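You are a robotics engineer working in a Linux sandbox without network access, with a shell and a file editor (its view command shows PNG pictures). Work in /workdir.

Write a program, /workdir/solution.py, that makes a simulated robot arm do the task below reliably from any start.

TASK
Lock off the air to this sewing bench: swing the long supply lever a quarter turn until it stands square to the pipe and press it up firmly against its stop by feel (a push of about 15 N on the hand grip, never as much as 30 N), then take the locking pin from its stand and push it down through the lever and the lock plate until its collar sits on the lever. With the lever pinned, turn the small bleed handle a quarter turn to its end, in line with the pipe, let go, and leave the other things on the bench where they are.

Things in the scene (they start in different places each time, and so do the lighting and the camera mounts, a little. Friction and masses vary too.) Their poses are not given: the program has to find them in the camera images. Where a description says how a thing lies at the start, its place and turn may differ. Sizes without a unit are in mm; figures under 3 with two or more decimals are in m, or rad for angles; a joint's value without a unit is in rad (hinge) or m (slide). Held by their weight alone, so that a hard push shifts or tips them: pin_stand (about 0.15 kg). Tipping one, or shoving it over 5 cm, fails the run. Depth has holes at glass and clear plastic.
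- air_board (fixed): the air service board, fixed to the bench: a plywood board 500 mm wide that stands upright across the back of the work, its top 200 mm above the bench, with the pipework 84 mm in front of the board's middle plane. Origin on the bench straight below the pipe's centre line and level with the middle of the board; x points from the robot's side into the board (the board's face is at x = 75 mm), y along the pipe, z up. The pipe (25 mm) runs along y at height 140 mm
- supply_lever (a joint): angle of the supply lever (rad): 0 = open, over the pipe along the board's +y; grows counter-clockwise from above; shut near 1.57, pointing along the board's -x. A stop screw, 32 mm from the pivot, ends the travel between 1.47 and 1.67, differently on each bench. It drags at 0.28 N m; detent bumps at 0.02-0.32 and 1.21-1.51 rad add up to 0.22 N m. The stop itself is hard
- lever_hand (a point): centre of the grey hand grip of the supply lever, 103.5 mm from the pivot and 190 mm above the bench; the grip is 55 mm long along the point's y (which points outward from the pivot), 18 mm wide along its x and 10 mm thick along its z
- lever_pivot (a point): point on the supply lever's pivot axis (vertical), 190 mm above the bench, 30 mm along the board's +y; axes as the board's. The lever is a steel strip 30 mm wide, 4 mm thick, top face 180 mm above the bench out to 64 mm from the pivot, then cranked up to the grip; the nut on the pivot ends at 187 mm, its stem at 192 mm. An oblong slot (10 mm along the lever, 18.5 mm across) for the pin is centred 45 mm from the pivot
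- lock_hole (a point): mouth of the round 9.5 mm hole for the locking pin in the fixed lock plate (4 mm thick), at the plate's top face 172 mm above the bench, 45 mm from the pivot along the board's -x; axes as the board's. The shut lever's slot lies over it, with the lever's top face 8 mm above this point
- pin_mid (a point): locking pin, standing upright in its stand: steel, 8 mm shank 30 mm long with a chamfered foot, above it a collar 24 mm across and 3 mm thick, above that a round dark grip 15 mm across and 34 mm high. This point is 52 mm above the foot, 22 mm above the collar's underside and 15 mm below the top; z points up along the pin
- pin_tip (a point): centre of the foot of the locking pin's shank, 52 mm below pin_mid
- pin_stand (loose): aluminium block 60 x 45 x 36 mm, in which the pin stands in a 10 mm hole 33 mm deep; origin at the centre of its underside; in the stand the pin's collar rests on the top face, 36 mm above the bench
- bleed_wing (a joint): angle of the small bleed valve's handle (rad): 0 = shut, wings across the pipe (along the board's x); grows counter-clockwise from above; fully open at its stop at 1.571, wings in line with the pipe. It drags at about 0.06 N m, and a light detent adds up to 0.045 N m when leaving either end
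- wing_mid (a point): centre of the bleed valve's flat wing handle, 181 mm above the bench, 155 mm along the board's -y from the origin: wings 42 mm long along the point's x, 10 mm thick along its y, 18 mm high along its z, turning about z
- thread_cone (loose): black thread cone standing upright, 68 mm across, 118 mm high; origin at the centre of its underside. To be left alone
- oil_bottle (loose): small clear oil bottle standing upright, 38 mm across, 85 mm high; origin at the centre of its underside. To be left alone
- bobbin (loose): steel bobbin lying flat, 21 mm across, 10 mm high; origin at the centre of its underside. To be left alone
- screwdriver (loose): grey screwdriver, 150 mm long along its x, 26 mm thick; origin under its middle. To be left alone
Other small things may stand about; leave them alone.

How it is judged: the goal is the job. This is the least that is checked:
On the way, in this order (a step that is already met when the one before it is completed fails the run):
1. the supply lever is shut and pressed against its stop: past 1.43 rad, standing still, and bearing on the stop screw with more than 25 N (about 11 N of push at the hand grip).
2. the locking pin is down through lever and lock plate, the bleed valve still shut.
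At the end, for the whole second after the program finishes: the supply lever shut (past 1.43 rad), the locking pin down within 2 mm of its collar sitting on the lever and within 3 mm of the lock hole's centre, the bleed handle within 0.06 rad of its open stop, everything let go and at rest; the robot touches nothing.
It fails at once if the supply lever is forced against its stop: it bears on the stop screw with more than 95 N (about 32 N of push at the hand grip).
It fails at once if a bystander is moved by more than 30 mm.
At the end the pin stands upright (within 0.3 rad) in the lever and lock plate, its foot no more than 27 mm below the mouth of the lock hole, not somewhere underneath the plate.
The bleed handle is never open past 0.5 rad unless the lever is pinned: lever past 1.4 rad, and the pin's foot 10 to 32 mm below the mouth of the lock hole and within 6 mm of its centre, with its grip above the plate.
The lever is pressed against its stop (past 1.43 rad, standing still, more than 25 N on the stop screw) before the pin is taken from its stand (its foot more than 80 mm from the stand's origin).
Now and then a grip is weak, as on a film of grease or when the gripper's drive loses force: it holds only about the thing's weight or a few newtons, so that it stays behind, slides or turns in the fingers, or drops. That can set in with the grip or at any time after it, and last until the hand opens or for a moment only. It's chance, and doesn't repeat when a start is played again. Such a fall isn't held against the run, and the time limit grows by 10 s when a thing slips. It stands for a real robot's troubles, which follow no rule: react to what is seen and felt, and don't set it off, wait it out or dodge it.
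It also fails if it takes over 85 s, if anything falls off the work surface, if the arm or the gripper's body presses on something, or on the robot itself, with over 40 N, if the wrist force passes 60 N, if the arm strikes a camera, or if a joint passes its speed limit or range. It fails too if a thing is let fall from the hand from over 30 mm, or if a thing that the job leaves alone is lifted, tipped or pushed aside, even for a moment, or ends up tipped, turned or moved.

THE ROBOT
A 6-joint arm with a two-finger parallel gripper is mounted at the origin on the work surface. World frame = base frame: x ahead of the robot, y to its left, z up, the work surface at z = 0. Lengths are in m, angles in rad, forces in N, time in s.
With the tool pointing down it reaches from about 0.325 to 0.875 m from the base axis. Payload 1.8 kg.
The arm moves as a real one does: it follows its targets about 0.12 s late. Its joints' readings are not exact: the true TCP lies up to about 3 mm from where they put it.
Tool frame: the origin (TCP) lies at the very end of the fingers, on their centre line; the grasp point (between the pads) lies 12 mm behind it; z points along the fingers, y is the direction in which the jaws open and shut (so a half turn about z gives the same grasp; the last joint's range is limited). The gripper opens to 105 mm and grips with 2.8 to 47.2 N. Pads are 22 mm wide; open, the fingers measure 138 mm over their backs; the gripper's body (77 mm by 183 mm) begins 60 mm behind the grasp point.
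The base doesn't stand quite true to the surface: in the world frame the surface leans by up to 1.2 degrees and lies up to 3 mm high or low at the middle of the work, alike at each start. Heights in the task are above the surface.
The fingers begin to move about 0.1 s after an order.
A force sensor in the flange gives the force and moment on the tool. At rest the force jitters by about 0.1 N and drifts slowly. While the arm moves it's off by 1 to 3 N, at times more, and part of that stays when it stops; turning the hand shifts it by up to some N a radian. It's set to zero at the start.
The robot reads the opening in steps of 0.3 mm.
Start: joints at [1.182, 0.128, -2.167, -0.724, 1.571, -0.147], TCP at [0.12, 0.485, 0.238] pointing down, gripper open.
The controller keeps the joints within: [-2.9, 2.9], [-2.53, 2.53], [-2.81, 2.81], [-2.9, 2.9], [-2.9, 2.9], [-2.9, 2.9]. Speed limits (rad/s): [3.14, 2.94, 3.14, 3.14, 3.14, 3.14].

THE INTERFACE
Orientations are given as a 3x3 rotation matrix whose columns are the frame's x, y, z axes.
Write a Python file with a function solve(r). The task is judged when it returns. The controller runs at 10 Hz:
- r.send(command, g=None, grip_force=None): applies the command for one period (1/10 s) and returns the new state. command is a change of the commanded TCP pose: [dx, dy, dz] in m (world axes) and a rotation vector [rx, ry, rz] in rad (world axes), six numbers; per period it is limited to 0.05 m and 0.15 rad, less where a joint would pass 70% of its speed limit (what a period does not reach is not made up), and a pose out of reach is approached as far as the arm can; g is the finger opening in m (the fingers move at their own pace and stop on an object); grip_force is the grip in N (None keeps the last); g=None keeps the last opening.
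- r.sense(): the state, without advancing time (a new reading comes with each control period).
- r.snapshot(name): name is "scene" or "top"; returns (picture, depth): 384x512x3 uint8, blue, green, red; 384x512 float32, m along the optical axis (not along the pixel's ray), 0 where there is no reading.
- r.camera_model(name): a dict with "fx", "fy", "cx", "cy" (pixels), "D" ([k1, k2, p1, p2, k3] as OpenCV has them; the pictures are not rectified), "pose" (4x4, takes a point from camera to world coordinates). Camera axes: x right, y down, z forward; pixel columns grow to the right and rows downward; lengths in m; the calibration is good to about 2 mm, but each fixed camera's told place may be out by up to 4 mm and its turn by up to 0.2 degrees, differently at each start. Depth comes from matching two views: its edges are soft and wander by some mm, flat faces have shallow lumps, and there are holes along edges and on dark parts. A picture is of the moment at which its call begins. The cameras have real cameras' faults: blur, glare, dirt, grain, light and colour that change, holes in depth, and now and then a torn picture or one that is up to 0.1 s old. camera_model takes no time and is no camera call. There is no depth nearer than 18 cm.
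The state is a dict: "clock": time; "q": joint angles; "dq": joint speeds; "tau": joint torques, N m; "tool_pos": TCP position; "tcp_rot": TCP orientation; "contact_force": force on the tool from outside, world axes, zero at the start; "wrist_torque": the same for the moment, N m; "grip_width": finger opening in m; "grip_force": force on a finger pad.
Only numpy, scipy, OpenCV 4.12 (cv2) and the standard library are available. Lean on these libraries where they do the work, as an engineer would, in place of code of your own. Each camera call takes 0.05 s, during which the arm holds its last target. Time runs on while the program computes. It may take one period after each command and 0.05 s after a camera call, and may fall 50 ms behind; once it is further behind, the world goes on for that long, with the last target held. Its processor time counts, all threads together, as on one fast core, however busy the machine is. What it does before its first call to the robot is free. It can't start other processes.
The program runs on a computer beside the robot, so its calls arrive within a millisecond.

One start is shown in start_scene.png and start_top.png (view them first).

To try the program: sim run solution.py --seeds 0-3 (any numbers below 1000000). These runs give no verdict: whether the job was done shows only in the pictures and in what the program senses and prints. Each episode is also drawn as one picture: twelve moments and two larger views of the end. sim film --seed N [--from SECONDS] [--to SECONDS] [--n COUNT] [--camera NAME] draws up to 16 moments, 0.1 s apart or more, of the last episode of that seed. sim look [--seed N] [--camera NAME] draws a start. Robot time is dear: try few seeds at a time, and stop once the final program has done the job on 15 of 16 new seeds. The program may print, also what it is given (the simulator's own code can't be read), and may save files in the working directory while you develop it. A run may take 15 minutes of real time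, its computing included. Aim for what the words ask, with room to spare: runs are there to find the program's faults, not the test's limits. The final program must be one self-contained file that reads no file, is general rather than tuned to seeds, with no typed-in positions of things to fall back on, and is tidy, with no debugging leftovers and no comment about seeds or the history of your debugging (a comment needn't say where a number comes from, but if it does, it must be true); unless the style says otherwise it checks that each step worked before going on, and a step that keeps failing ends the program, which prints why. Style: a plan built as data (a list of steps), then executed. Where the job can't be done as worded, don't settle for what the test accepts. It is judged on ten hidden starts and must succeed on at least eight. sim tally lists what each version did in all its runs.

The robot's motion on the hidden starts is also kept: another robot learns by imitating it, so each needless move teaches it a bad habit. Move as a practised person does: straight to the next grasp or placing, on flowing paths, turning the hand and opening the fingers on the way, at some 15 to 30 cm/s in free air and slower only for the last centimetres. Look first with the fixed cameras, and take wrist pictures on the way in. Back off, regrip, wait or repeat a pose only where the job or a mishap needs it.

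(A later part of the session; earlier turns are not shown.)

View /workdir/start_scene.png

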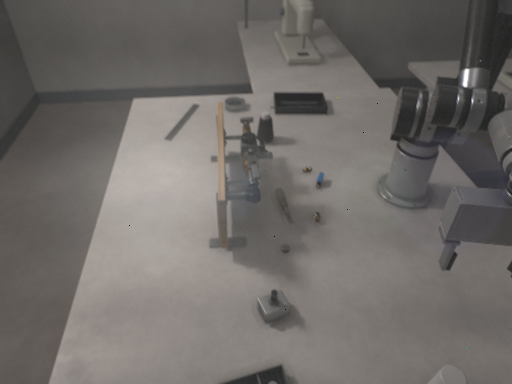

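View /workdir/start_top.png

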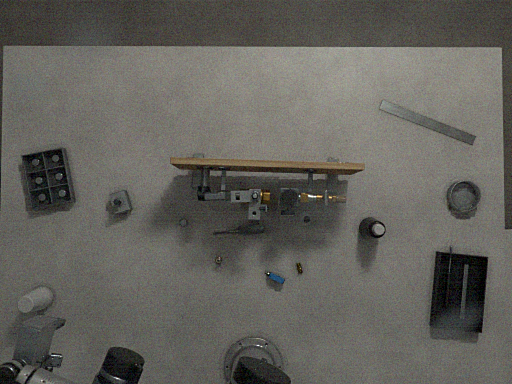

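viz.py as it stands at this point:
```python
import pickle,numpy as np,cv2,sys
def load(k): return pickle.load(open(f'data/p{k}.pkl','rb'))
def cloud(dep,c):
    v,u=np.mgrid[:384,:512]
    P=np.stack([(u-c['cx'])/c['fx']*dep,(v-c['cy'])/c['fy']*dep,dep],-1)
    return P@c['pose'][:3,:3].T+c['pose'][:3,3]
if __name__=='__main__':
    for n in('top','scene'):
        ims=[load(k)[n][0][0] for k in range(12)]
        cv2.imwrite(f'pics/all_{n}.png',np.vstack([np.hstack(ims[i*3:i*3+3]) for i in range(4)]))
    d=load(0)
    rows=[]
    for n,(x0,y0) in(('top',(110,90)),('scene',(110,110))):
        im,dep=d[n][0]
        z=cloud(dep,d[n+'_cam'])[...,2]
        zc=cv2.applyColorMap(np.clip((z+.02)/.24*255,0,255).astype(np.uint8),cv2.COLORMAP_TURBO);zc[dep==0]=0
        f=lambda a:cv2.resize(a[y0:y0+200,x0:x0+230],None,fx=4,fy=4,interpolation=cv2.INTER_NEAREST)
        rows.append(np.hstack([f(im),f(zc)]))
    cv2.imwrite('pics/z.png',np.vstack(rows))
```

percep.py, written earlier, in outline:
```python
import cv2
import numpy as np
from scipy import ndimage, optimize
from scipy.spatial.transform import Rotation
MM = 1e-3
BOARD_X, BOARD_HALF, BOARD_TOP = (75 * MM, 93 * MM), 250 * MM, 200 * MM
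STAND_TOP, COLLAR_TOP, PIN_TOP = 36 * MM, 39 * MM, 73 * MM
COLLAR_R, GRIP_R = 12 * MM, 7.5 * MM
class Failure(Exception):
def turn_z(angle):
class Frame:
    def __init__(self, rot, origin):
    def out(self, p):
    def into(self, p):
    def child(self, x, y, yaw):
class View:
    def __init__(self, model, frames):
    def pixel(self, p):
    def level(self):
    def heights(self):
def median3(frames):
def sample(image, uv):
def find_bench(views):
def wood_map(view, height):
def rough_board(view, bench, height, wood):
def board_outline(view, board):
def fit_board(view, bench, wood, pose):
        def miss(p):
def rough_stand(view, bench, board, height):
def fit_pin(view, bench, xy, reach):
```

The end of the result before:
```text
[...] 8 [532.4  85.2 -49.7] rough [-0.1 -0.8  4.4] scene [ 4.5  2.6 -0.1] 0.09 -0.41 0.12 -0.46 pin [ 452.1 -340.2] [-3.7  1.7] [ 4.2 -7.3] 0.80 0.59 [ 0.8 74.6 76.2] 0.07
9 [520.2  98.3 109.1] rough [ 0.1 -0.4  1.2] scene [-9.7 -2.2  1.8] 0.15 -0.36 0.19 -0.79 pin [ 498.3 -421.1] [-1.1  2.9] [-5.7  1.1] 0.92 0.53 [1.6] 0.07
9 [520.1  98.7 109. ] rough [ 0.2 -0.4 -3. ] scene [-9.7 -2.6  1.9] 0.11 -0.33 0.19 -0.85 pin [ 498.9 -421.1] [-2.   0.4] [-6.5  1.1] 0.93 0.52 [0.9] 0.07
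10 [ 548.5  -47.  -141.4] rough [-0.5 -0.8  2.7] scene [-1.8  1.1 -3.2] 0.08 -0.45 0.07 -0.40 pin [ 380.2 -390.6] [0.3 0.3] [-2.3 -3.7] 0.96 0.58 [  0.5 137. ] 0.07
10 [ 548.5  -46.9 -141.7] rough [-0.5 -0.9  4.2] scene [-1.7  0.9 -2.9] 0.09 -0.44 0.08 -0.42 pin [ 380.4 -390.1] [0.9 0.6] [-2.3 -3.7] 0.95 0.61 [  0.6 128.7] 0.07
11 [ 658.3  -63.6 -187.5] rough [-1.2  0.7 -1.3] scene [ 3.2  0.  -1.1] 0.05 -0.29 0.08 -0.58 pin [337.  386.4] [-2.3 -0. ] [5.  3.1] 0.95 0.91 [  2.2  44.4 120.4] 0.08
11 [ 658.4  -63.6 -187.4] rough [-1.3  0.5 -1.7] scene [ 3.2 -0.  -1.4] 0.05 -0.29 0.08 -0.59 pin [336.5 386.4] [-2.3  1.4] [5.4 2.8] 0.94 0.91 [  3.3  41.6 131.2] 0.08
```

```bash
cd /workdir; cat > e1_body.py <<'E'

import pickle
def solve(r):
    np.set_printoptions(precision=2,suppress=True,linewidth=200)
    V=[View(r.camera_model(n),[r.snapshot(n) for _ in range(3)]) for n in('top','scene')]
    bench=find_bench(V);H=[v.heights() for v in V];W=[wood_map(v,h) for v,h in zip(V,H)]
    p1=fit_board(V[0],bench,W[0],rough_board(V[0],bench,H[0],W[0]))[0];p2=fit_board(V[1],bench,W[1],p1)[0]
    B=bench.child(*(p1+(p2-p1)*[.5,.35,.3]))
    s=r.sense();C={'p':s['tool_pos'].copy(),'R':s['tcp_rot'].copy()}
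    down=np.diag([1.,-1,-1])
    def yawof(R):
        x=B.rot.T@R[:,0];return np.arctan2(x[1],x[0])
    def to(p,yaw,g=None,f=None,tag=''):
        pw=B.out(p);R=B.rot@turn_z(yaw)@down
        s=r.send(np.r_[pw-C['p'],Rotation.from_matrix(R@C['R'].T).as_rotvec()],g,f);C['p']=pw;C['R']=R
        Rt=B.rot@turn_z(yaw+np.pi/2)
        if tag:print('%5.1f'%s['clock'],tag,'cmd',np.array(p)*1e3,'%.3f'%(yaw+np.pi/2),'err',(s['tool_pos']-pw)@Rt*1e3,'%.4f'%(yawof(s['tcp_rot'])-yaw),'F',s['contact_force']@Rt,'T',s['wrist_torque']@Rt*100,'w %.1f %.1f'%(s['grip_width']*1e3,s['grip_force']))
        return s
    a=B.into(C['p']);y0=yawof(C['R']);b=np.array([0,.1335,.24]);y1=-np.pi/2
    for i in range(1,36):
        t=i/35;u=t*t*(3-2*t);to(a+(b-a)*u+[0,0,.03*np.sin(np.pi*u)],y0+(y1-y0)*u,.045,tag='mv' if i%5==0 else '')
    for i in range(1,9):
        t=i/8;u=t*t*(3-2*t);to(b-[0,0,.06*u],y1,tag='dn')
    b=np.array([0,.1335,.18])
    for i in range(3):to(b,y1,tag='st')
    for i in range(8):to(b,y1,0,25,tag='cl')
    for d in ([0,.001,0,0],[0,0,0,0],[0,0,.001,0],[0,0,0,0],[0,0,0,.02],[0,0,0,0]):
        for i in range(4):to(b+d[:3],y1+d[3],tag='step')
    th=0;F=0
    while th<1.75:
        th+=.05 if th<1.34 else .005
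        s=to([-.1035*np.sin(th),.03+.1035*np.cos(th),.18],y1+th,f=10,tag='sw')
        if th>1.4 and (s['contact_force']@B.rot@turn_z(th))[0]>13:break
    p=np.array([-.1035*np.sin(th),.03+.1035*np.cos(th),.18])
    for i in range(5):to(p,y1+th,tag='hold')
    for i in range(6):to(p,y1+th,.045,tag='open')
    for i in range(5):to(p+[0,0,.01*i+.01],y1+th,.045,tag='up')
E
cat percep.py e1_body.py > e1.py; sim run e1.py --seeds 7
```

```text
seed 7: ran (17.3 s)
  peaks (forces smoothed over 0.04 s; joint_speed as a share of its limit): {'wrist_N': 28.02, 'joint_speed': 0.29}
  printed:
      0.8 mv cmd [-363.41  312.04  254.05] 2.842 err [12.43 -4.32  1.97] 0.0689 F [ 0.55  0.44 -1.51] T [ 1.55 -2.39  0.33] w 46.4 0.0
      1.3 mv cmd [-308.45  285.04  265.02] 2.413 err [20.78  1.08  3.3 ] 0.1219 F [-0.79  0.99  0.33] T [ 2.23  0.42 -0.03] w 44.9 0.0
      1.8 mv cmd [-233.3   248.12  274.02] 1.825 err [18.87 15.15  4.27] 0.1507 F [-4.73  1.23  1.17] T [ 3.53  6.15 -0.9 ] w 44.9 0.0
      2.3 mv cmd [-151.42  207.89  272.03] 1.184 err [ 2.31 24.79  7.  ] 0.1548 F [-4.24 -0.63 -0.3 ] T [-2.55 11.34 -4.96] w 44.9 0.0
      2.8 mv cmd [-76.27 170.97 259.36] 0.597 err [-11.46  19.25   7.36] 0.1344 F [-5.37 -1.98  0.09] T [-5.34 12.22 -6.51] w 44.9 0.0
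      3.3 mv cmd [-21.31 143.97 245.71] 0.167 err [-12.82   9.02   6.65] 0.0895 F [-4.94 -4.03  0.67] T [-9.76 11.26 -7.89] w 44.9 0.0
      3.8 mv cmd [  0.  133.5 240. ] -0.000 err [-3.5   2.27  3.66] 0.0180 F [-4.37 -4.13 -0.68] T [-11.14  11.64  -8.36] w 44.9 0.0
      3.9 dn cmd [  0.   133.5  237.42] 0.000 err [-1.32  1.18  4.44] 0.0058 F [-5.37 -3.45  0.6 ] T [-9.98 13.4  -8.57] w 44.9 0.0
      4.0 dn cmd [  0.   133.5  230.62] 0.000 err [ 0.87  1.44 10.01] 0.0018 F [-4.58 -3.44  0.33] T [-10.05  13.69  -7.7 ] w 44.9 0.0
      4.1 dn cmd [  0.   133.5  221.02] 0.000 err [ 3.89  2.64 16.69] 0.0005 F [-4.79 -3.58  1.31] T [-8.6   9.29 -8.12] w 44.9 0.0
      4.2 dn cmd [  0.  133.5 210. ] 0.000 err [ 3.    2.04 16.95] -0.0000 F [-4.98 -5.08  0.54] T [-13.27  13.74  -8.5 ] w 44.9 0.0
      4.3 dn cmd [  0.   133.5  198.98] 0.000 err [ 2.59  1.81 16.28] -0.0004 F [-5.15 -3.83  0.98] T [-11.83  11.72  -7.04] w 44.9 0.0
      4.4 dn cmd [  0.   133.5  189.38] 0.000 err [ 2.56  1.77 14.65] -0.0007 F [-4.27 -4.16 -0.06] T [-9.76 12.95 -7.79] w 44.9 0.0
      4.5 dn cmd [  0.   133.5  182.58] 0.000 err [ 2.38  1.68 11.27] -0.0011 F [-4.9  -3.26 -0.08] T [-10.01  10.93  -7.65] w 44.9 0.0
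      4.6 dn cmd [  0.  133.5 180. ] 0.000 err [1.59 1.25 5.66] -0.0013 F [-5.1  -3.36 -0.09] T [-10.31  11.92  -7.66] w 44.9 0.0
      4.7 st cmd [  0.  133.5 180. ] 0.000 err [0.82 0.84 1.46] -0.0014 F [-4.58 -3.35  0.37] T [-9.94 12.9  -7.45] w 44.9 0.0
      4.8 st cmd [  0.  133.5 180. ] 0.000 err [0.74 0.77 1.06] -0.0015 F [-4.85 -3.4   1.05] T [-10.49  10.93  -7.31] w 44.9 0.0
      4.9 st cmd [  0.  133.5 180. ] 0.000 err [0.53 0.85 0.95] -0.0015 F [-4.53 -3.49  0.94] T [-10.36  10.95  -7.  ] w 44.9 0.0
      5.0 cl cmd [  0.  133.5 180. ] 0.000 err [0.33 0.75 0.78] -0.0015 F [-4.53 -3.5   1.13] T [-10.6   10.89  -8.04] w 44.9 0.0
      5.1 cl cmd [  0.  133.5 180. ] 0.000 err [0.23 0.7  0.68] -0.0007 F [-4.67 -3.12  1.01] T [-10.63  11.18  -7.48] w 33.1 0.0
      5.2 cl cmd [  0.  133.5 180. ] 0.000 err [-0.64  0.94  0.22] 0.0000 F [-24.4   -9.49  14.  ] T [-136.9   370.89    4.33] w 17.9 25.0
      5.3 cl cmd [  0.  133.5 180. ] 0.000 err [-0.7   0.91  0.21] 0.0000 F [-19.41  -6.13  15.96] T [-59.06 289.26   4.49] w 17.9 25.0
      5.4 cl cmd [  0.  133.5 180. ] 0.000 err [-0.7  0.9  0.2] -0.0000 F [-19.36  -6.06  16.11] T [-59.4  286.18   5.  ] w 17.9 25.0
      5.5 cl cmd [  0.  133.5 180. ] 0.000 err [-0.7  0.9  0.2] 0.0000 F [-19.49  -6.24  16.04] T [-58.72 286.43   4.01] w 17.9 25.0
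      5.6 cl cmd [  0.  133.5 180. ] 0.000 err [-0.7   0.91  0.21] 0.0000 F [-19.34  -5.87  16.08] T [-58.77 286.22   4.09] w 17.9 25.0
      5.7 cl cmd [  0.  133.5 180. ] 0.000 err [-0.7   0.91  0.2 ] 0.0000 F [-19.2   -6.2   15.85] T [-58.8  286.59   4.44] w 17.9 25.0
      5.8 step cmd [  0.  134.5 180. ] 0.000 err [-0.69 -0.11  0.2 ] -0.0000 F [-19.27  -6.15  15.85] T [-58.5  286.17   5.01] w 17.9 25.0
      5.9 step cmd [  0.  134.5 180. ] 0.000 err [-0.7  -0.09  0.2 ] 0.0000 F [-19.45  -6.16  15.95] T [-58.65 285.85   4.3 ] w 17.9 25.0
      6.0 step cmd [  0.  134.5 180. ] 0.000 err [-0.71 -0.08  0.2 ] 0.0000 F [-19.2   -6.1   15.78] T [-58.42 285.84   4.38] w 17.9 25.0
      6.1 step cmd [  0.  134.5 180. ] 0.000 err [-0.7  -0.09  0.2 ] 0.0000 F [-19.61  -6.29  16.12] T [-59.21 286.53   4.35] w 17.9 25.0
      6.2 step cmd [  0.  133.5 180. ] 0.000 err [-0.7   0.91  0.22] 0.0000 F [-19.23  -6.17  16.  ] T [-59.06 286.14   4.38] w 17.9 25.0
      6.3 step cmd [  0.  133.5 180. ] 0.000 err [-0.7   0.91  0.2 ] 0.0000 F [-19.39  -6.01  16.13] T [-58.76 286.35   4.48] w 17.9 25.0
      6.4 step cmd [  0.  133.5 180. ] 0.000 err [-0.71  0.9   0.2 ] -0.0000 F [-19.33  -6.05  15.97] T [-59.   285.97   4.45] w 17.9 25.0
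      6.5 step cmd [  0.  133.5 180. ] 0.000 err [-0.69  0.9   0.2 ] -0.0000 F [-19.15  -6.37  16.06] T [-58.46 286.15   4.31] w 17.9 25.0
      6.6 step cmd [  0.  133.5 181. ] 0.000 err [-0.7   0.91 -0.79] 0.0000 F [-19.36  -6.18  16.11] T [-59.01 286.2    4.73] w 17.9 25.0
      6.7 step cmd [  0.  133.5 181. ] 0.000 err [-0.71  0.91 -0.81] 0.0000 F [-19.37  -6.27  16.22] T [-58.87 285.99   4.84] w 17.9 25.0
      6.8 step cmd [  0.  133.5 181. ] 0.000 err [-0.7   0.91 -0.8 ] 0.0000 F [-19.46  -6.    15.93] T [-58.68 285.7    4.96] w 17.9 25.0
      6.9 step cmd [  0.  133.5 181. ] 0.000 err [-0.69  0.91 -0.79] 0.0000 F [-19.54  -6.17  15.98] T [-59.13 285.92   4.34] w 17.9 25.0
      7.0 step cmd [  0.  133.5 180. ] 0.000 err [-0.69  0.9   0.2 ] -0.0000 F [-19.46  -6.16  15.95] T [-59.08 286.43   4.72] w 17.9 25.0
      7.1 step cmd [  0.  133.5 180. ] 0.000 err [-0.69  0.9   0.21] -0.0000 F [-19.26  -5.88  15.95] T [-58.81 285.33   4.39] w 17.9 25.0
      7.2 step cmd [  0.  133.5 180. ] 0.000 err [-0.69  0.9   0.21] 0.0000 F [-19.27  -5.95  16.  ] T [-58.34 285.57   4.55] w 17.9 25.0
      7.3 step cmd [  0.  133.5 180. ] 0.000 err [-0.69  0.91  0.21] -0.0000 F [-19.21  -5.96  15.99] T [-58.26 286.37   4.97] w 17.9 25.0
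      7.4 step cmd [  0.  133.5 180. ] 0.020 err [-0.68  0.91  0.2 ] -0.0170 F [-19.55  -5.3   16.11] T [-51.55 289.61 -19.98] w 17.9 25.0
      7.5 step cmd [  0.  133.5 180. ] 0.020 err [-0.69  0.93  0.2 ] -0.0083 F [-19.55  -4.93  15.98] T [-40.17 290.09 -70.24] w 17.9 25.2
      7.6 step cmd [  0.  133.5 180. ] 0.020 err [-0.68  0.94  0.2 ] -0.0045 F [-19.05  -3.95  15.85] T [-27.2  283.65 -74.21] w 17.9 25.3
      7.7 step cmd [  0.  133.5 180. ] 0.020 err [-0.68  0.96  0.22] -0.0036 F [-18.99  -3.95  16.01] T [-26.45 283.54 -76.14] w 17.9 25.3
      7.8 step cmd [  0.  133.5 180. ] 0.000 err [-0.71  0.94  0.21] 0.0165 F [-18.65  -4.5   16.19] T [-32.   282.85 -76.51] w 17.9 25.3
      7.9 step cmd [  0.  133.5 180. ] 0.000 err [-0.69  0.92  0.21] 0.0076 F [-19.33  -5.03  15.7 ] T [-41.66 289.5  -42.01] w 17.9 25.0
      8.0 step cmd [  0.  133.5 180. ] 0.000 err [-0.71  0.93  0.2 ] 0.0045 F [-19.44  -5.46  16.06] T [-46.29 288.8  -18.99] w 17.9 25.0
      8.1 step cmd [  0.  133.5 180. ] 0.000 err [-0.72  0.93  0.18] 0.0038 F [-19.    -5.22  15.76] T [-46.34 288.74 -12.26] w 17.9 25.0
      8.2 sw cmd [ -5.17 133.37 180.  ] 0.050 err [4.5  0.82 0.21] -0.0423 F [-15.3   -2.47  14.  ] T [  5.08 217.37 -30.77] w 18.1 10.0
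      8.3 sw cmd [-10.33 132.98 180.  ] 0.100 err [8.59 0.3  0.24] -0.0591 F [-3.3   4.89  8.34] T [156.48 -14.41 -34.17] w 18.4 10.1
      8.4 sw cmd [-15.47 132.34 180.  ] 0.150 err [ 9.85 -0.03  0.36] -0.0650 F [-1.3  16.52  3.74] T [351.07 -58.56 -24.63] w 18.4 10.0
      8.5 sw cmd [-20.56 131.44 180.  ] 0.200 err [ 9.91 -0.09  0.42] -0.0660 F [-0.54 18.08  3.84] T [379.09 -69.35 -23.47] w 18.4 10.0
      8.6 sw cmd [-25.61 130.28 180.  ] 0.250 err [ 9.74 -0.13  0.4 ] -0.0659 F [-0.69 18.01  5.2 ] T [378.54 -62.18 -22.52] w 18.4 10.0
      8.7 sw cmd [-30.59 128.88 180.  ] 0.300 err [ 9.53 -0.24  0.33] -0.0657 F [-0.99 17.06  4.66] T [361.65 -52.   -22.45] w 18.4 9.9
      8.8 sw cmd [-35.49 127.23 180.  ] 0.350 err [ 9.28 -0.36  0.23] -0.0657 F [-3.25 16.11  6.79] T [338.34 -20.59 -23.68] w 18.4 10.0
      8.9 sw cmd [-40.3  125.33 180.  ] 0.400 err [ 9.11 -0.43  0.15] -0.0656 F [-1.9  17.38  6.22] T [363.54 -42.63 -22.19] w 18.1 10.0
      9.0 sw cmd [-45.02 123.2  180.  ] 0.450 err [ 9.02 -0.47  0.11] -0.0654 F [-0.95 19.3   6.52] T [374.   -49.8  -19.86] w 18.1 10.0
      9.1 sw cmd [-49.62 120.83 180.  ] 0.500 err [ 8.88 -0.64  0.04] -0.0655 F [-1.06 17.58  5.31] T [358.36 -48.51 -20.41] w 18.1 10.0
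      9.2 sw cmd [-54.1  118.24 180.  ] 0.550 err [ 8.71 -0.74 -0.04] -0.0655 F [-1.32 16.91  7.32] T [343.48 -46.35 -19.86] w 18.1 10.0
      9.3 sw cmd [-58.44 115.42 180.  ] 0.600 err [ 8.57 -0.71 -0.07] -0.0651 F [-2.1  16.35  8.18] T [328.88 -46.2  -19.51] w 18.1 10.0
      9.4 sw cmd [-62.64 112.39 180.  ] 0.650 err [ 8.45 -0.63 -0.08] -0.0643 F [-2.12 10.3   7.9 ] T [207.64 -40.94 -16.5 ] w 18.1 9.9
      9.5 sw cmd [-66.68 109.16 180.  ] 0.700 err [ 8.32 -0.56 -0.11] -0.0630 F [-3.1   3.93  8.  ] T [ 96.83 -36.24 -15.26] w 18.1 9.9
      9.6 sw cmd [-70.55 105.73 180.  ] 0.750 err [ 8.21 -0.51 -0.1 ] -0.0612 F [-2.21 -0.52  7.22] T [ -6.32 -34.34 -15.71] w 18.1 9.9
      9.7 sw cmd [-74.25 102.11 180.  ] 0.800 err [ 8.14 -0.48 -0.11] -0.0597 F [-3.65 -6.41  5.34] T [-84.78 -29.54 -18.59] w 18.1 10.0
      9.8 sw cmd [-77.76  98.31 180.  ] 0.850 err [ 8.14 -0.51 -0.12] -0.0596 F [-3.34 -4.57  4.86] T [-55.63 -34.72 -16.32] w 18.1 9.9
      9.9 sw cmd [-81.07  94.34 180.  ] 0.900 err [ 8.12 -0.52 -0.12] -0.0593 F [-2.88 -4.92  4.64] T [-49.47 -38.23 -15.23] w 18.1 9.9
     10.0 sw cmd [-84.19  90.2  180.  ] 0.950 err [ 8.09 -0.54 -0.13] -0.0591 F [-1.86 -3.33  4.8 ] T [-39.56 -44.08 -13.28] w 18.1 9.9
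     10.1 sw cmd [-87.09  85.92 180.  ] 1.000 err [ 8.08 -0.56 -0.13] -0.0588 F [-2.8  -2.03  4.21] T [-27.17 -43.11 -11.84] w 18.1 9.9
     10.2 sw cmd [-89.78  81.5  180.  ] 1.050 err [ 8.03 -0.56 -0.15] -0.0586 F [-3.13 -2.    3.34] T [-18.29 -44.17 -11.97] w 18.1 9.9
     10.3 sw cmd [-92.24  76.95 180.  ] 1.100 err [ 7.99 -0.6  -0.17] -0.0584 F [-1.78 -1.62  4.8 ] T [-17.98 -46.62 -10.73] w 18.1 9.9
     10.4 sw cmd [-94.47  72.28 180.  ] 1.150 err [ 7.94 -0.62 -0.19] -0.0582 F [-3.2  -0.94  5.17] T [ -5.65 -51.71  -7.52] w 18.1 9.9
     10.5 sw cmd [-96.47  67.5  180.  ] 1.200 err [ 7.91 -0.65 -0.19] -0.0580 F [-1.89 -0.98  4.95] T [  2.13 -54.59  -6.86] w 18.1 9.9
     10.6 sw cmd [-98.22  62.64 180.  ] 1.250 err [ 7.84 -0.67 -0.21] -0.0578 F [-1.82 -0.3   4.91] T [  9.36 -56.33  -6.33] w 18.1 9.9
     10.7 sw cmd [-99.73  57.69 180.  ] 1.300 err [ 7.79 -0.71 -0.22] -0.0576 F [-1.28  1.22  4.86] T [ 12.03 -59.32  -6.75] w 18.1 9.9
     10.8 sw cmd [-100.99   52.67  180.  ] 1.350 err [ 7.87 -0.76 -0.18] -0.0576 F [-0.37  0.72  4.05] T [  0.14 -76.75  -7.83] w 18.1 9.9
     10.9 sw cmd [-101.1    52.16  180.  ] 1.355 err [ 3.74 -0.51 -0.15] -0.0217 F [-0.13  0.21  4.36] T [  9.01 -67.21  -3.28] w 17.9 9.9
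     11.0 sw cmd [-101.21   51.66  180.  ] 1.360 err [ 2.13 -0.41 -0.09] -0.0095 F [-0.48 -2.47  1.3 ] T [-29.77 -42.77   0.61] w 17.9 10.0
     11.1 sw cmd [-101.32   51.15  180.  ] 1.365 err [ 1.68 -0.35 -0.01] -0.0067 F [ 0.22 -5.34 -2.67] T [-96.07 -60.6    1.32] w 17.9 10.0
     11.2 sw cmd [-101.42   50.64  180.  ] 1.370 err [ 1.49 -0.33  0.01] -0.0060 F [ 0.16 -6.96 -3.67] T [-128.18  -64.7     3.77] w 17.9 10.0
     11.3 sw cmd [-101.52   50.14  180.  ] 1.375 err [ 1.46 -0.35 -0.01] -0.0059 F [-0.81 -6.67 -2.95] T [-115.8   -53.31    5.19] w 17.9 10.0
     11.4 sw cmd [-101.62   49.63  180.  ] 1.380 err [ 1.47 -0.33 -0.02] -0.0058 F [-0.77 -7.06 -2.98] T [-110.59  -54.94    3.05] w 17.9 10.0
     11.5 sw cmd [-101.72   49.12  180.  ] 1.385 err [ 1.46 -0.33 -0.02] -0.0058 F [-0.35 -7.33 -2.27] T [-116.04  -62.98    2.17] w 17.9 10.0
     11.6 sw cmd [-101.81   48.61  180.  ] 1.390 err [ 1.45 -0.35 -0.02] -0.0058 F [-1.42 -8.19 -2.35] T [-130.06  -56.95    4.97] w 17.9 10.0
     11.7 sw cmd [-101.9   48.1  180. ] 1.395 err [ 1.43 -0.36 -0.02] -0.0057 F [-1.2  -8.16 -2.17] T [-129.81  -54.25    6.81] w 17.9 10.0
     11.8 sw cmd [-101.99   47.59  180.  ] 1.400 err [ 1.45 -0.36 -0.02] -0.0057 F [-1.22 -6.3  -2.52] T [-97.24 -54.64   5.49] w 17.9 10.0
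     11.9 sw cmd [-102.08   47.08  180.  ] 1.405 err [ 1.44 -0.35 -0.02] -0.0057 F [ 0.19 -5.76 -2.61] T [-111.98  -57.78    6.35] w 17.9 10.0
     12.0 sw cmd [-102.16   46.57  180.  ] 1.410 err [ 1.41 -0.39 -0.01] -0.0057 F [-1.3  -7.36 -3.24] T [-123.8   -47.13    9.34] w 17.9 10.0
     12.1 sw cmd [-102.25   46.06  180.  ] 1.415 err [ 1.44 -0.37 -0.01] -0.0056 F [-1.37 -6.37 -2.54] T [-100.91  -48.3     6.33] w 17.9 10.0
     12.2 sw cmd [-102.33   45.55  180.  ] 1.420 err [ 1.42 -0.35 -0.03] -0.0056 F [-0.76 -6.42 -2.52] T [-106.54  -52.75    6.19] w 17.9 10.0
     12.3 sw cmd [-102.4    45.04  180.  ] 1.425 err [ 1.39 -0.38 -0.03] -0.0056 F [-1.02 -7.9  -2.84] T [-132.91  -52.      9.79] w 17.9 10.0
     12.4 sw cmd [-102.48   44.52  180.  ] 1.430 err [ 1.4  -0.4  -0.01] -0.0056 F [-1.25 -7.08 -3.  ] T [-122.71  -47.93    9.74] w 17.9 10.0
     12.5 sw cmd [-102.55   44.01  180.  ] 1.435 err [ 1.42 -0.36 -0.03] -0.0056 F [-0.41 -5.41 -2.41] T [-106.11  -59.57    8.73] w 17.9 10.0
     12.6 sw cmd [-102.62   43.5   180.  ] 1.440 err [ 1.38 -0.38 -0.03] -0.0056 F [-0.52 -6.06 -2.75] T [-108.16  -53.03   10.22] w 17.9 10.0
     12.7 sw cmd [-102.68   42.99  180.  ] 1.445 err [ 1.37 -0.4  -0.02] -0.0056 F [-0.35 -6.63 -2.57] T [-121.61  -50.15   12.1 ] w 17.9 10.0
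     12.8 sw cmd [-102.75   42.47  180.  ] 1.450 err [ 1.36 -0.39 -0.04] -0.0055 F [-0.23 -7.34 -2.7 ] T [-128.84  -55.45   12.98] w 17.9 10.0
     12.9 sw cmd [-102.81   41.96  180.  ] 1.455 err [ 1.4  -0.39 -0.04] -0.0055 F [ 1.05 -7.03 -3.1 ] T [-120.16  -66.98   11.13] w 17.9 10.0
     13.0 sw cmd [-102.87   41.44  180.  ] 1.460 err [ 1.35 -0.39 -0.05] -0.0055 F [-0.28 -7.06 -2.96] T [-123.5   -50.79   12.8 ] w 17.9 10.0
     13.1 sw cmd [-102.92   40.93  180.  ] 1.465 err [ 1.36 -0.4  -0.05] -0.0055 F [-0.79 -6.56 -2.87] T [-126.49  -51.     13.08] w 17.9 10.0
     13.2 sw cmd [-102.97   40.41  180.  ] 1.470 err [ 1.35 -0.41 -0.05] -0.0055 F [-0.39 -7.34 -3.21] T [-130.61  -56.58   12.52] w 17.9 10.0
     13.3 sw cmd [-103.03   39.9   180.  ] 1.475 err [ 1.36 -0.41 -0.05] -0.0055 F [-0.05 -7.62 -3.15] T [-130.49  -62.42   10.78] w 17.9 10.0
     13.4 sw cmd [-103.07   39.38  180.  ] 1.480 err [ 1.36 -0.41 -0.06] -0.0055 F [-0.39 -6.91 -3.5 ] T [-130.02  -61.62   11.3 ] w 17.9 10.0
     13.5 sw cmd [-103.12   38.87  180.  ] 1.485 err [ 1.37 -0.42 -0.05] -0.0054 F [ 0.16 -7.69 -3.43] T [-135.77  -63.87   11.75] w 17.9 10.0
     13.6 sw cmd [-103.16   38.35  180.  ] 1.490 err [ 1.36 -0.42 -0.07] -0.0054 F [-0.19 -7.72 -3.79] T [-135.42  -65.13   11.32] w 17.9 10.0
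     13.7 sw cmd [-103.2    37.84  180.  ] 1.495 err [ 1.36 -0.43 -0.07] -0.0055 F [ 0.01 -7.42 -4.07] T [-135.27  -64.63   10.78] w 17.9 10.0
     13.8 sw cmd [-103.24   37.32  180.  ] 1.500 err [ 1.38 -0.43 -0.06] -0.0055 F [ 1.36 -7.72 -4.29] T [-138.3   -86.82    9.16] w 17.9 10.0
     13.9 sw cmd [-103.28   36.81  180.  ] 1.505 err [ 1.55 -0.43 -0.03] -0.0055 F [ 3.74 -7.95 -6.36] T [-149.95 -134.29    1.35] w 17.9 10.0
     14.0 sw cmd [-103.31   36.29  180.  ] 1.510 err [ 1.82 -0.42  0.  ] -0.0061 F [ 6.14 -9.45 -8.38] T [-174.05 -171.09  -11.38] w 17.9 10.0
     14.1 sw cmd [-103.34   35.77  180.  ] 1.515 err [ 2.1  -0.41  0.05] -0.0063 F [  8.11 -10.91  -9.71] T [-195.63 -204.69  -20.49] w 17.9 10.0
     14.2 sw cmd [-103.37   35.26  180.  ] 1.520 err [ 2.42 -0.39  0.08] -0.0063 F [  9.85 -11.18 -11.19] T [-214.45 -244.88  -27.56] w 17.9 10.0
     14.3 sw cmd [-103.39   34.74  180.  ] 1.525 err [ 2.78 -0.37  0.14] -0.0060 F [ 12.27 -11.85 -12.44] T [-233.79 -286.06  -28.92] w 18.1 10.1
     14.4 sw cmd [-103.41   34.22  180.  ] 1.530 err [ 3.15 -0.34  0.21] -0.0057 F [ 14.56 -12.8  -13.31] T [-246.36 -322.27  -29.83] w 18.1 10.1
     14.5 hold cmd [-103.41   34.22  180.  ] 1.530 err [ 3.01 -0.29  0.27] -0.0015 F [ 15.51 -12.49 -13.96] T [-247.2  -343.58  -30.49] w 18.4 10.1
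     14.6 hold cmd [-103.41   34.22  180.  ] 1.530 err [ 2.89 -0.3   0.29] -0.0001 F [ 15.81 -12.75 -14.45] T [-256.72 -343.02  -30.91] w 18.6 10.1
     14.7 hold cmd [-103.41   34.22  180.  ] 1.530 err [ 2.88 -0.3   0.28] 0.0003 F [ 15.82 -12.92 -14.59] T [-256.45 -343.9   -31.31] w 18.6 10.1
     14.8 hold cmd [-103.41   34.22  180.  ] 1.530 err [ 2.88 -0.29  0.28] 0.0004 F [ 15.71 -13.09 -14.29] T [-255.72 -343.69  -31.12] w 18.6 10.1
     14.9 hold cmd [-103.41   34.22  180.  ] 1.530 err [ 2.88 -0.29  0.28] 0.0004 F [ 15.99 -13.06 -14.4 ] T [-256.61 -343.6   -31.38] w 18.6 10.1
     15.0 open cmd [-103.41   34.22  180.  ] 1.530 err [ 2.87 -0.29  0.28] 0.0004 F [ 15.79 -13.   -14.49] T [-255.95 -343.38  -31.74] w 18.6 10.1
     15.1 open cmd [-103.41   34.22  180.  ] 1.530 err [ 1.45  0.44 -0.45] 0.0007 F [-3.77  0.44  0.18] T [ 2.67  9.46 -3.97] w 30.3 0.0
     15.2 open cmd [-103.41   34.22  180.  ] 1.530 err [ 0.79  0.42 -0.26] -0.0003 F [-4.07 -0.08 -0.3 ] T [ 0.8  11.27 -4.18] w 42.8 0.0
     15.3 open cmd [-103.41   34.22  180.  ] 1.530 err [0.62 0.17 0.28] -0.0006 F [-4.21  0.21  0.08] T [ 1.04 10.46 -4.47] w 44.6 0.0
     15.4 open cmd [-103.41   34.22  180.  ] 1.530 err [0.55 0.04 0.61] -0.0007 F [-4.14  0.63 -0.06] T [ 1.31 11.34 -3.8 ] w 44.9 0.0
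     15.5 open cmd [-103.41   34.22  180.  ] 1.530 err [ 0.49 -0.02  0.74] -0.0007 F [-4.16  0.5  -0.19] T [ 2.01 10.14 -3.47] w 44.9 0.0
     15.6 up cmd [-103.41   34.22  190.  ] 1.530 err [ 0.25  0.4  -8.74] -0.0001 F [-3.95  0.25  0.36] T [-5.26  7.38 -3.45] w 44.9 0.0
     15.7 up cmd [-103.41   34.22  200.  ] 1.530 err [ -1.61   4.67 -16.  ] 0.0001 F [-4.37  0.04 -1.58] T [ 4.6  11.02 -3.41] w 44.9 0.0
     15.8 up cmd [-103.41   34.22  210.  ] 1.530 err [ -1.46   3.91 -15.08] 0.0001 F [-3.73  0.43 -0.81] T [ 3.44  8.3  -1.96] w 44.9 0.0
     15.9 up cmd [-103.41   34.22  220.  ] 1.530 err [ -1.39   3.3  -14.15] 0.0000 F [-3.21  0.71  0.05] T [ 2.18  8.66 -2.11] w 44.9 0.0
     16.0 up cmd [-103.41   34.22  230.  ] 1.530 err [ -1.49   3.14 -14.18] 0.0000 F [-3.05  1.28  0.38] T [ 0.37  8.74 -4.16] w 44.9 0.0
seed 7 drawn, picture: /workdir/pics/film_13_7.png
1 run
```

```bash
cd /workdir; cat > t4.py <<'E'
from viz import load
from percep import *
rows=[];acc=[]
for k in range(12):
    d=load(k)
    V=[View(d[n+'_cam'],d[n][:3]) for n in('top','scene')]
    bench=find_bench(V);H=[v.heights() for v in V];W=[wood_map(v,h) for v,h in zip(V,H)]
    p1=fit_board(V[0],bench,W[0],rough_board(V[0],bench,H[0],W[0]))[0]
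    B=bench.child(*p1)
    y,x=np.meshgrid(np.arange(.19,-.21,-.0005),np.arange(.03,-.07,-.0005))
    z=np.where(y>.1,.195,np.where(y<-.1,.19,np.where(x<-.02,.172,.18)))
    uv=V[0].pixel(B.out(np.dstack([x,y,z]))).astype(np.float32)
    im=cv2.remap(np.mean([f[0] for f in d['top']],0).astype(np.float32),uv[...,0],uv[...,1],cv2.INTER_CUBIC)
    im=np.clip(im/np.percentile(im,99.5)*255,0,255);acc.append(im)
    rows.append(im.astype(np.uint8))
def mark(im,s=1):
    im=im.copy()
    for x,y in[(0,30),(-45,30),(0,-155),(9,161),(-9,161),(9,106),(-9,106),(0,75),(15,75),(-15,75),(21,-155),(-21,-155)]:
        cv2.circle(im,(int((190-y)*2*s+(s-1)/2),int((30-x)*2*s+(s-1)/2)),2,(0,0,255),-1)
    return im
m=cv2.resize(np.mean(acc,0).astype(np.uint8),None,fx=2,fy=2)
cv2.imwrite('pics/z.png',np.vstack([np.hstack([mark(r) for r in rows[i*2:i*2+2]]) for i in range(6)]+[mark(m,2)]))
E
python3 t4.py
```

View /workdir/pics/z.png

View /workdir/pics/film_13_7.png

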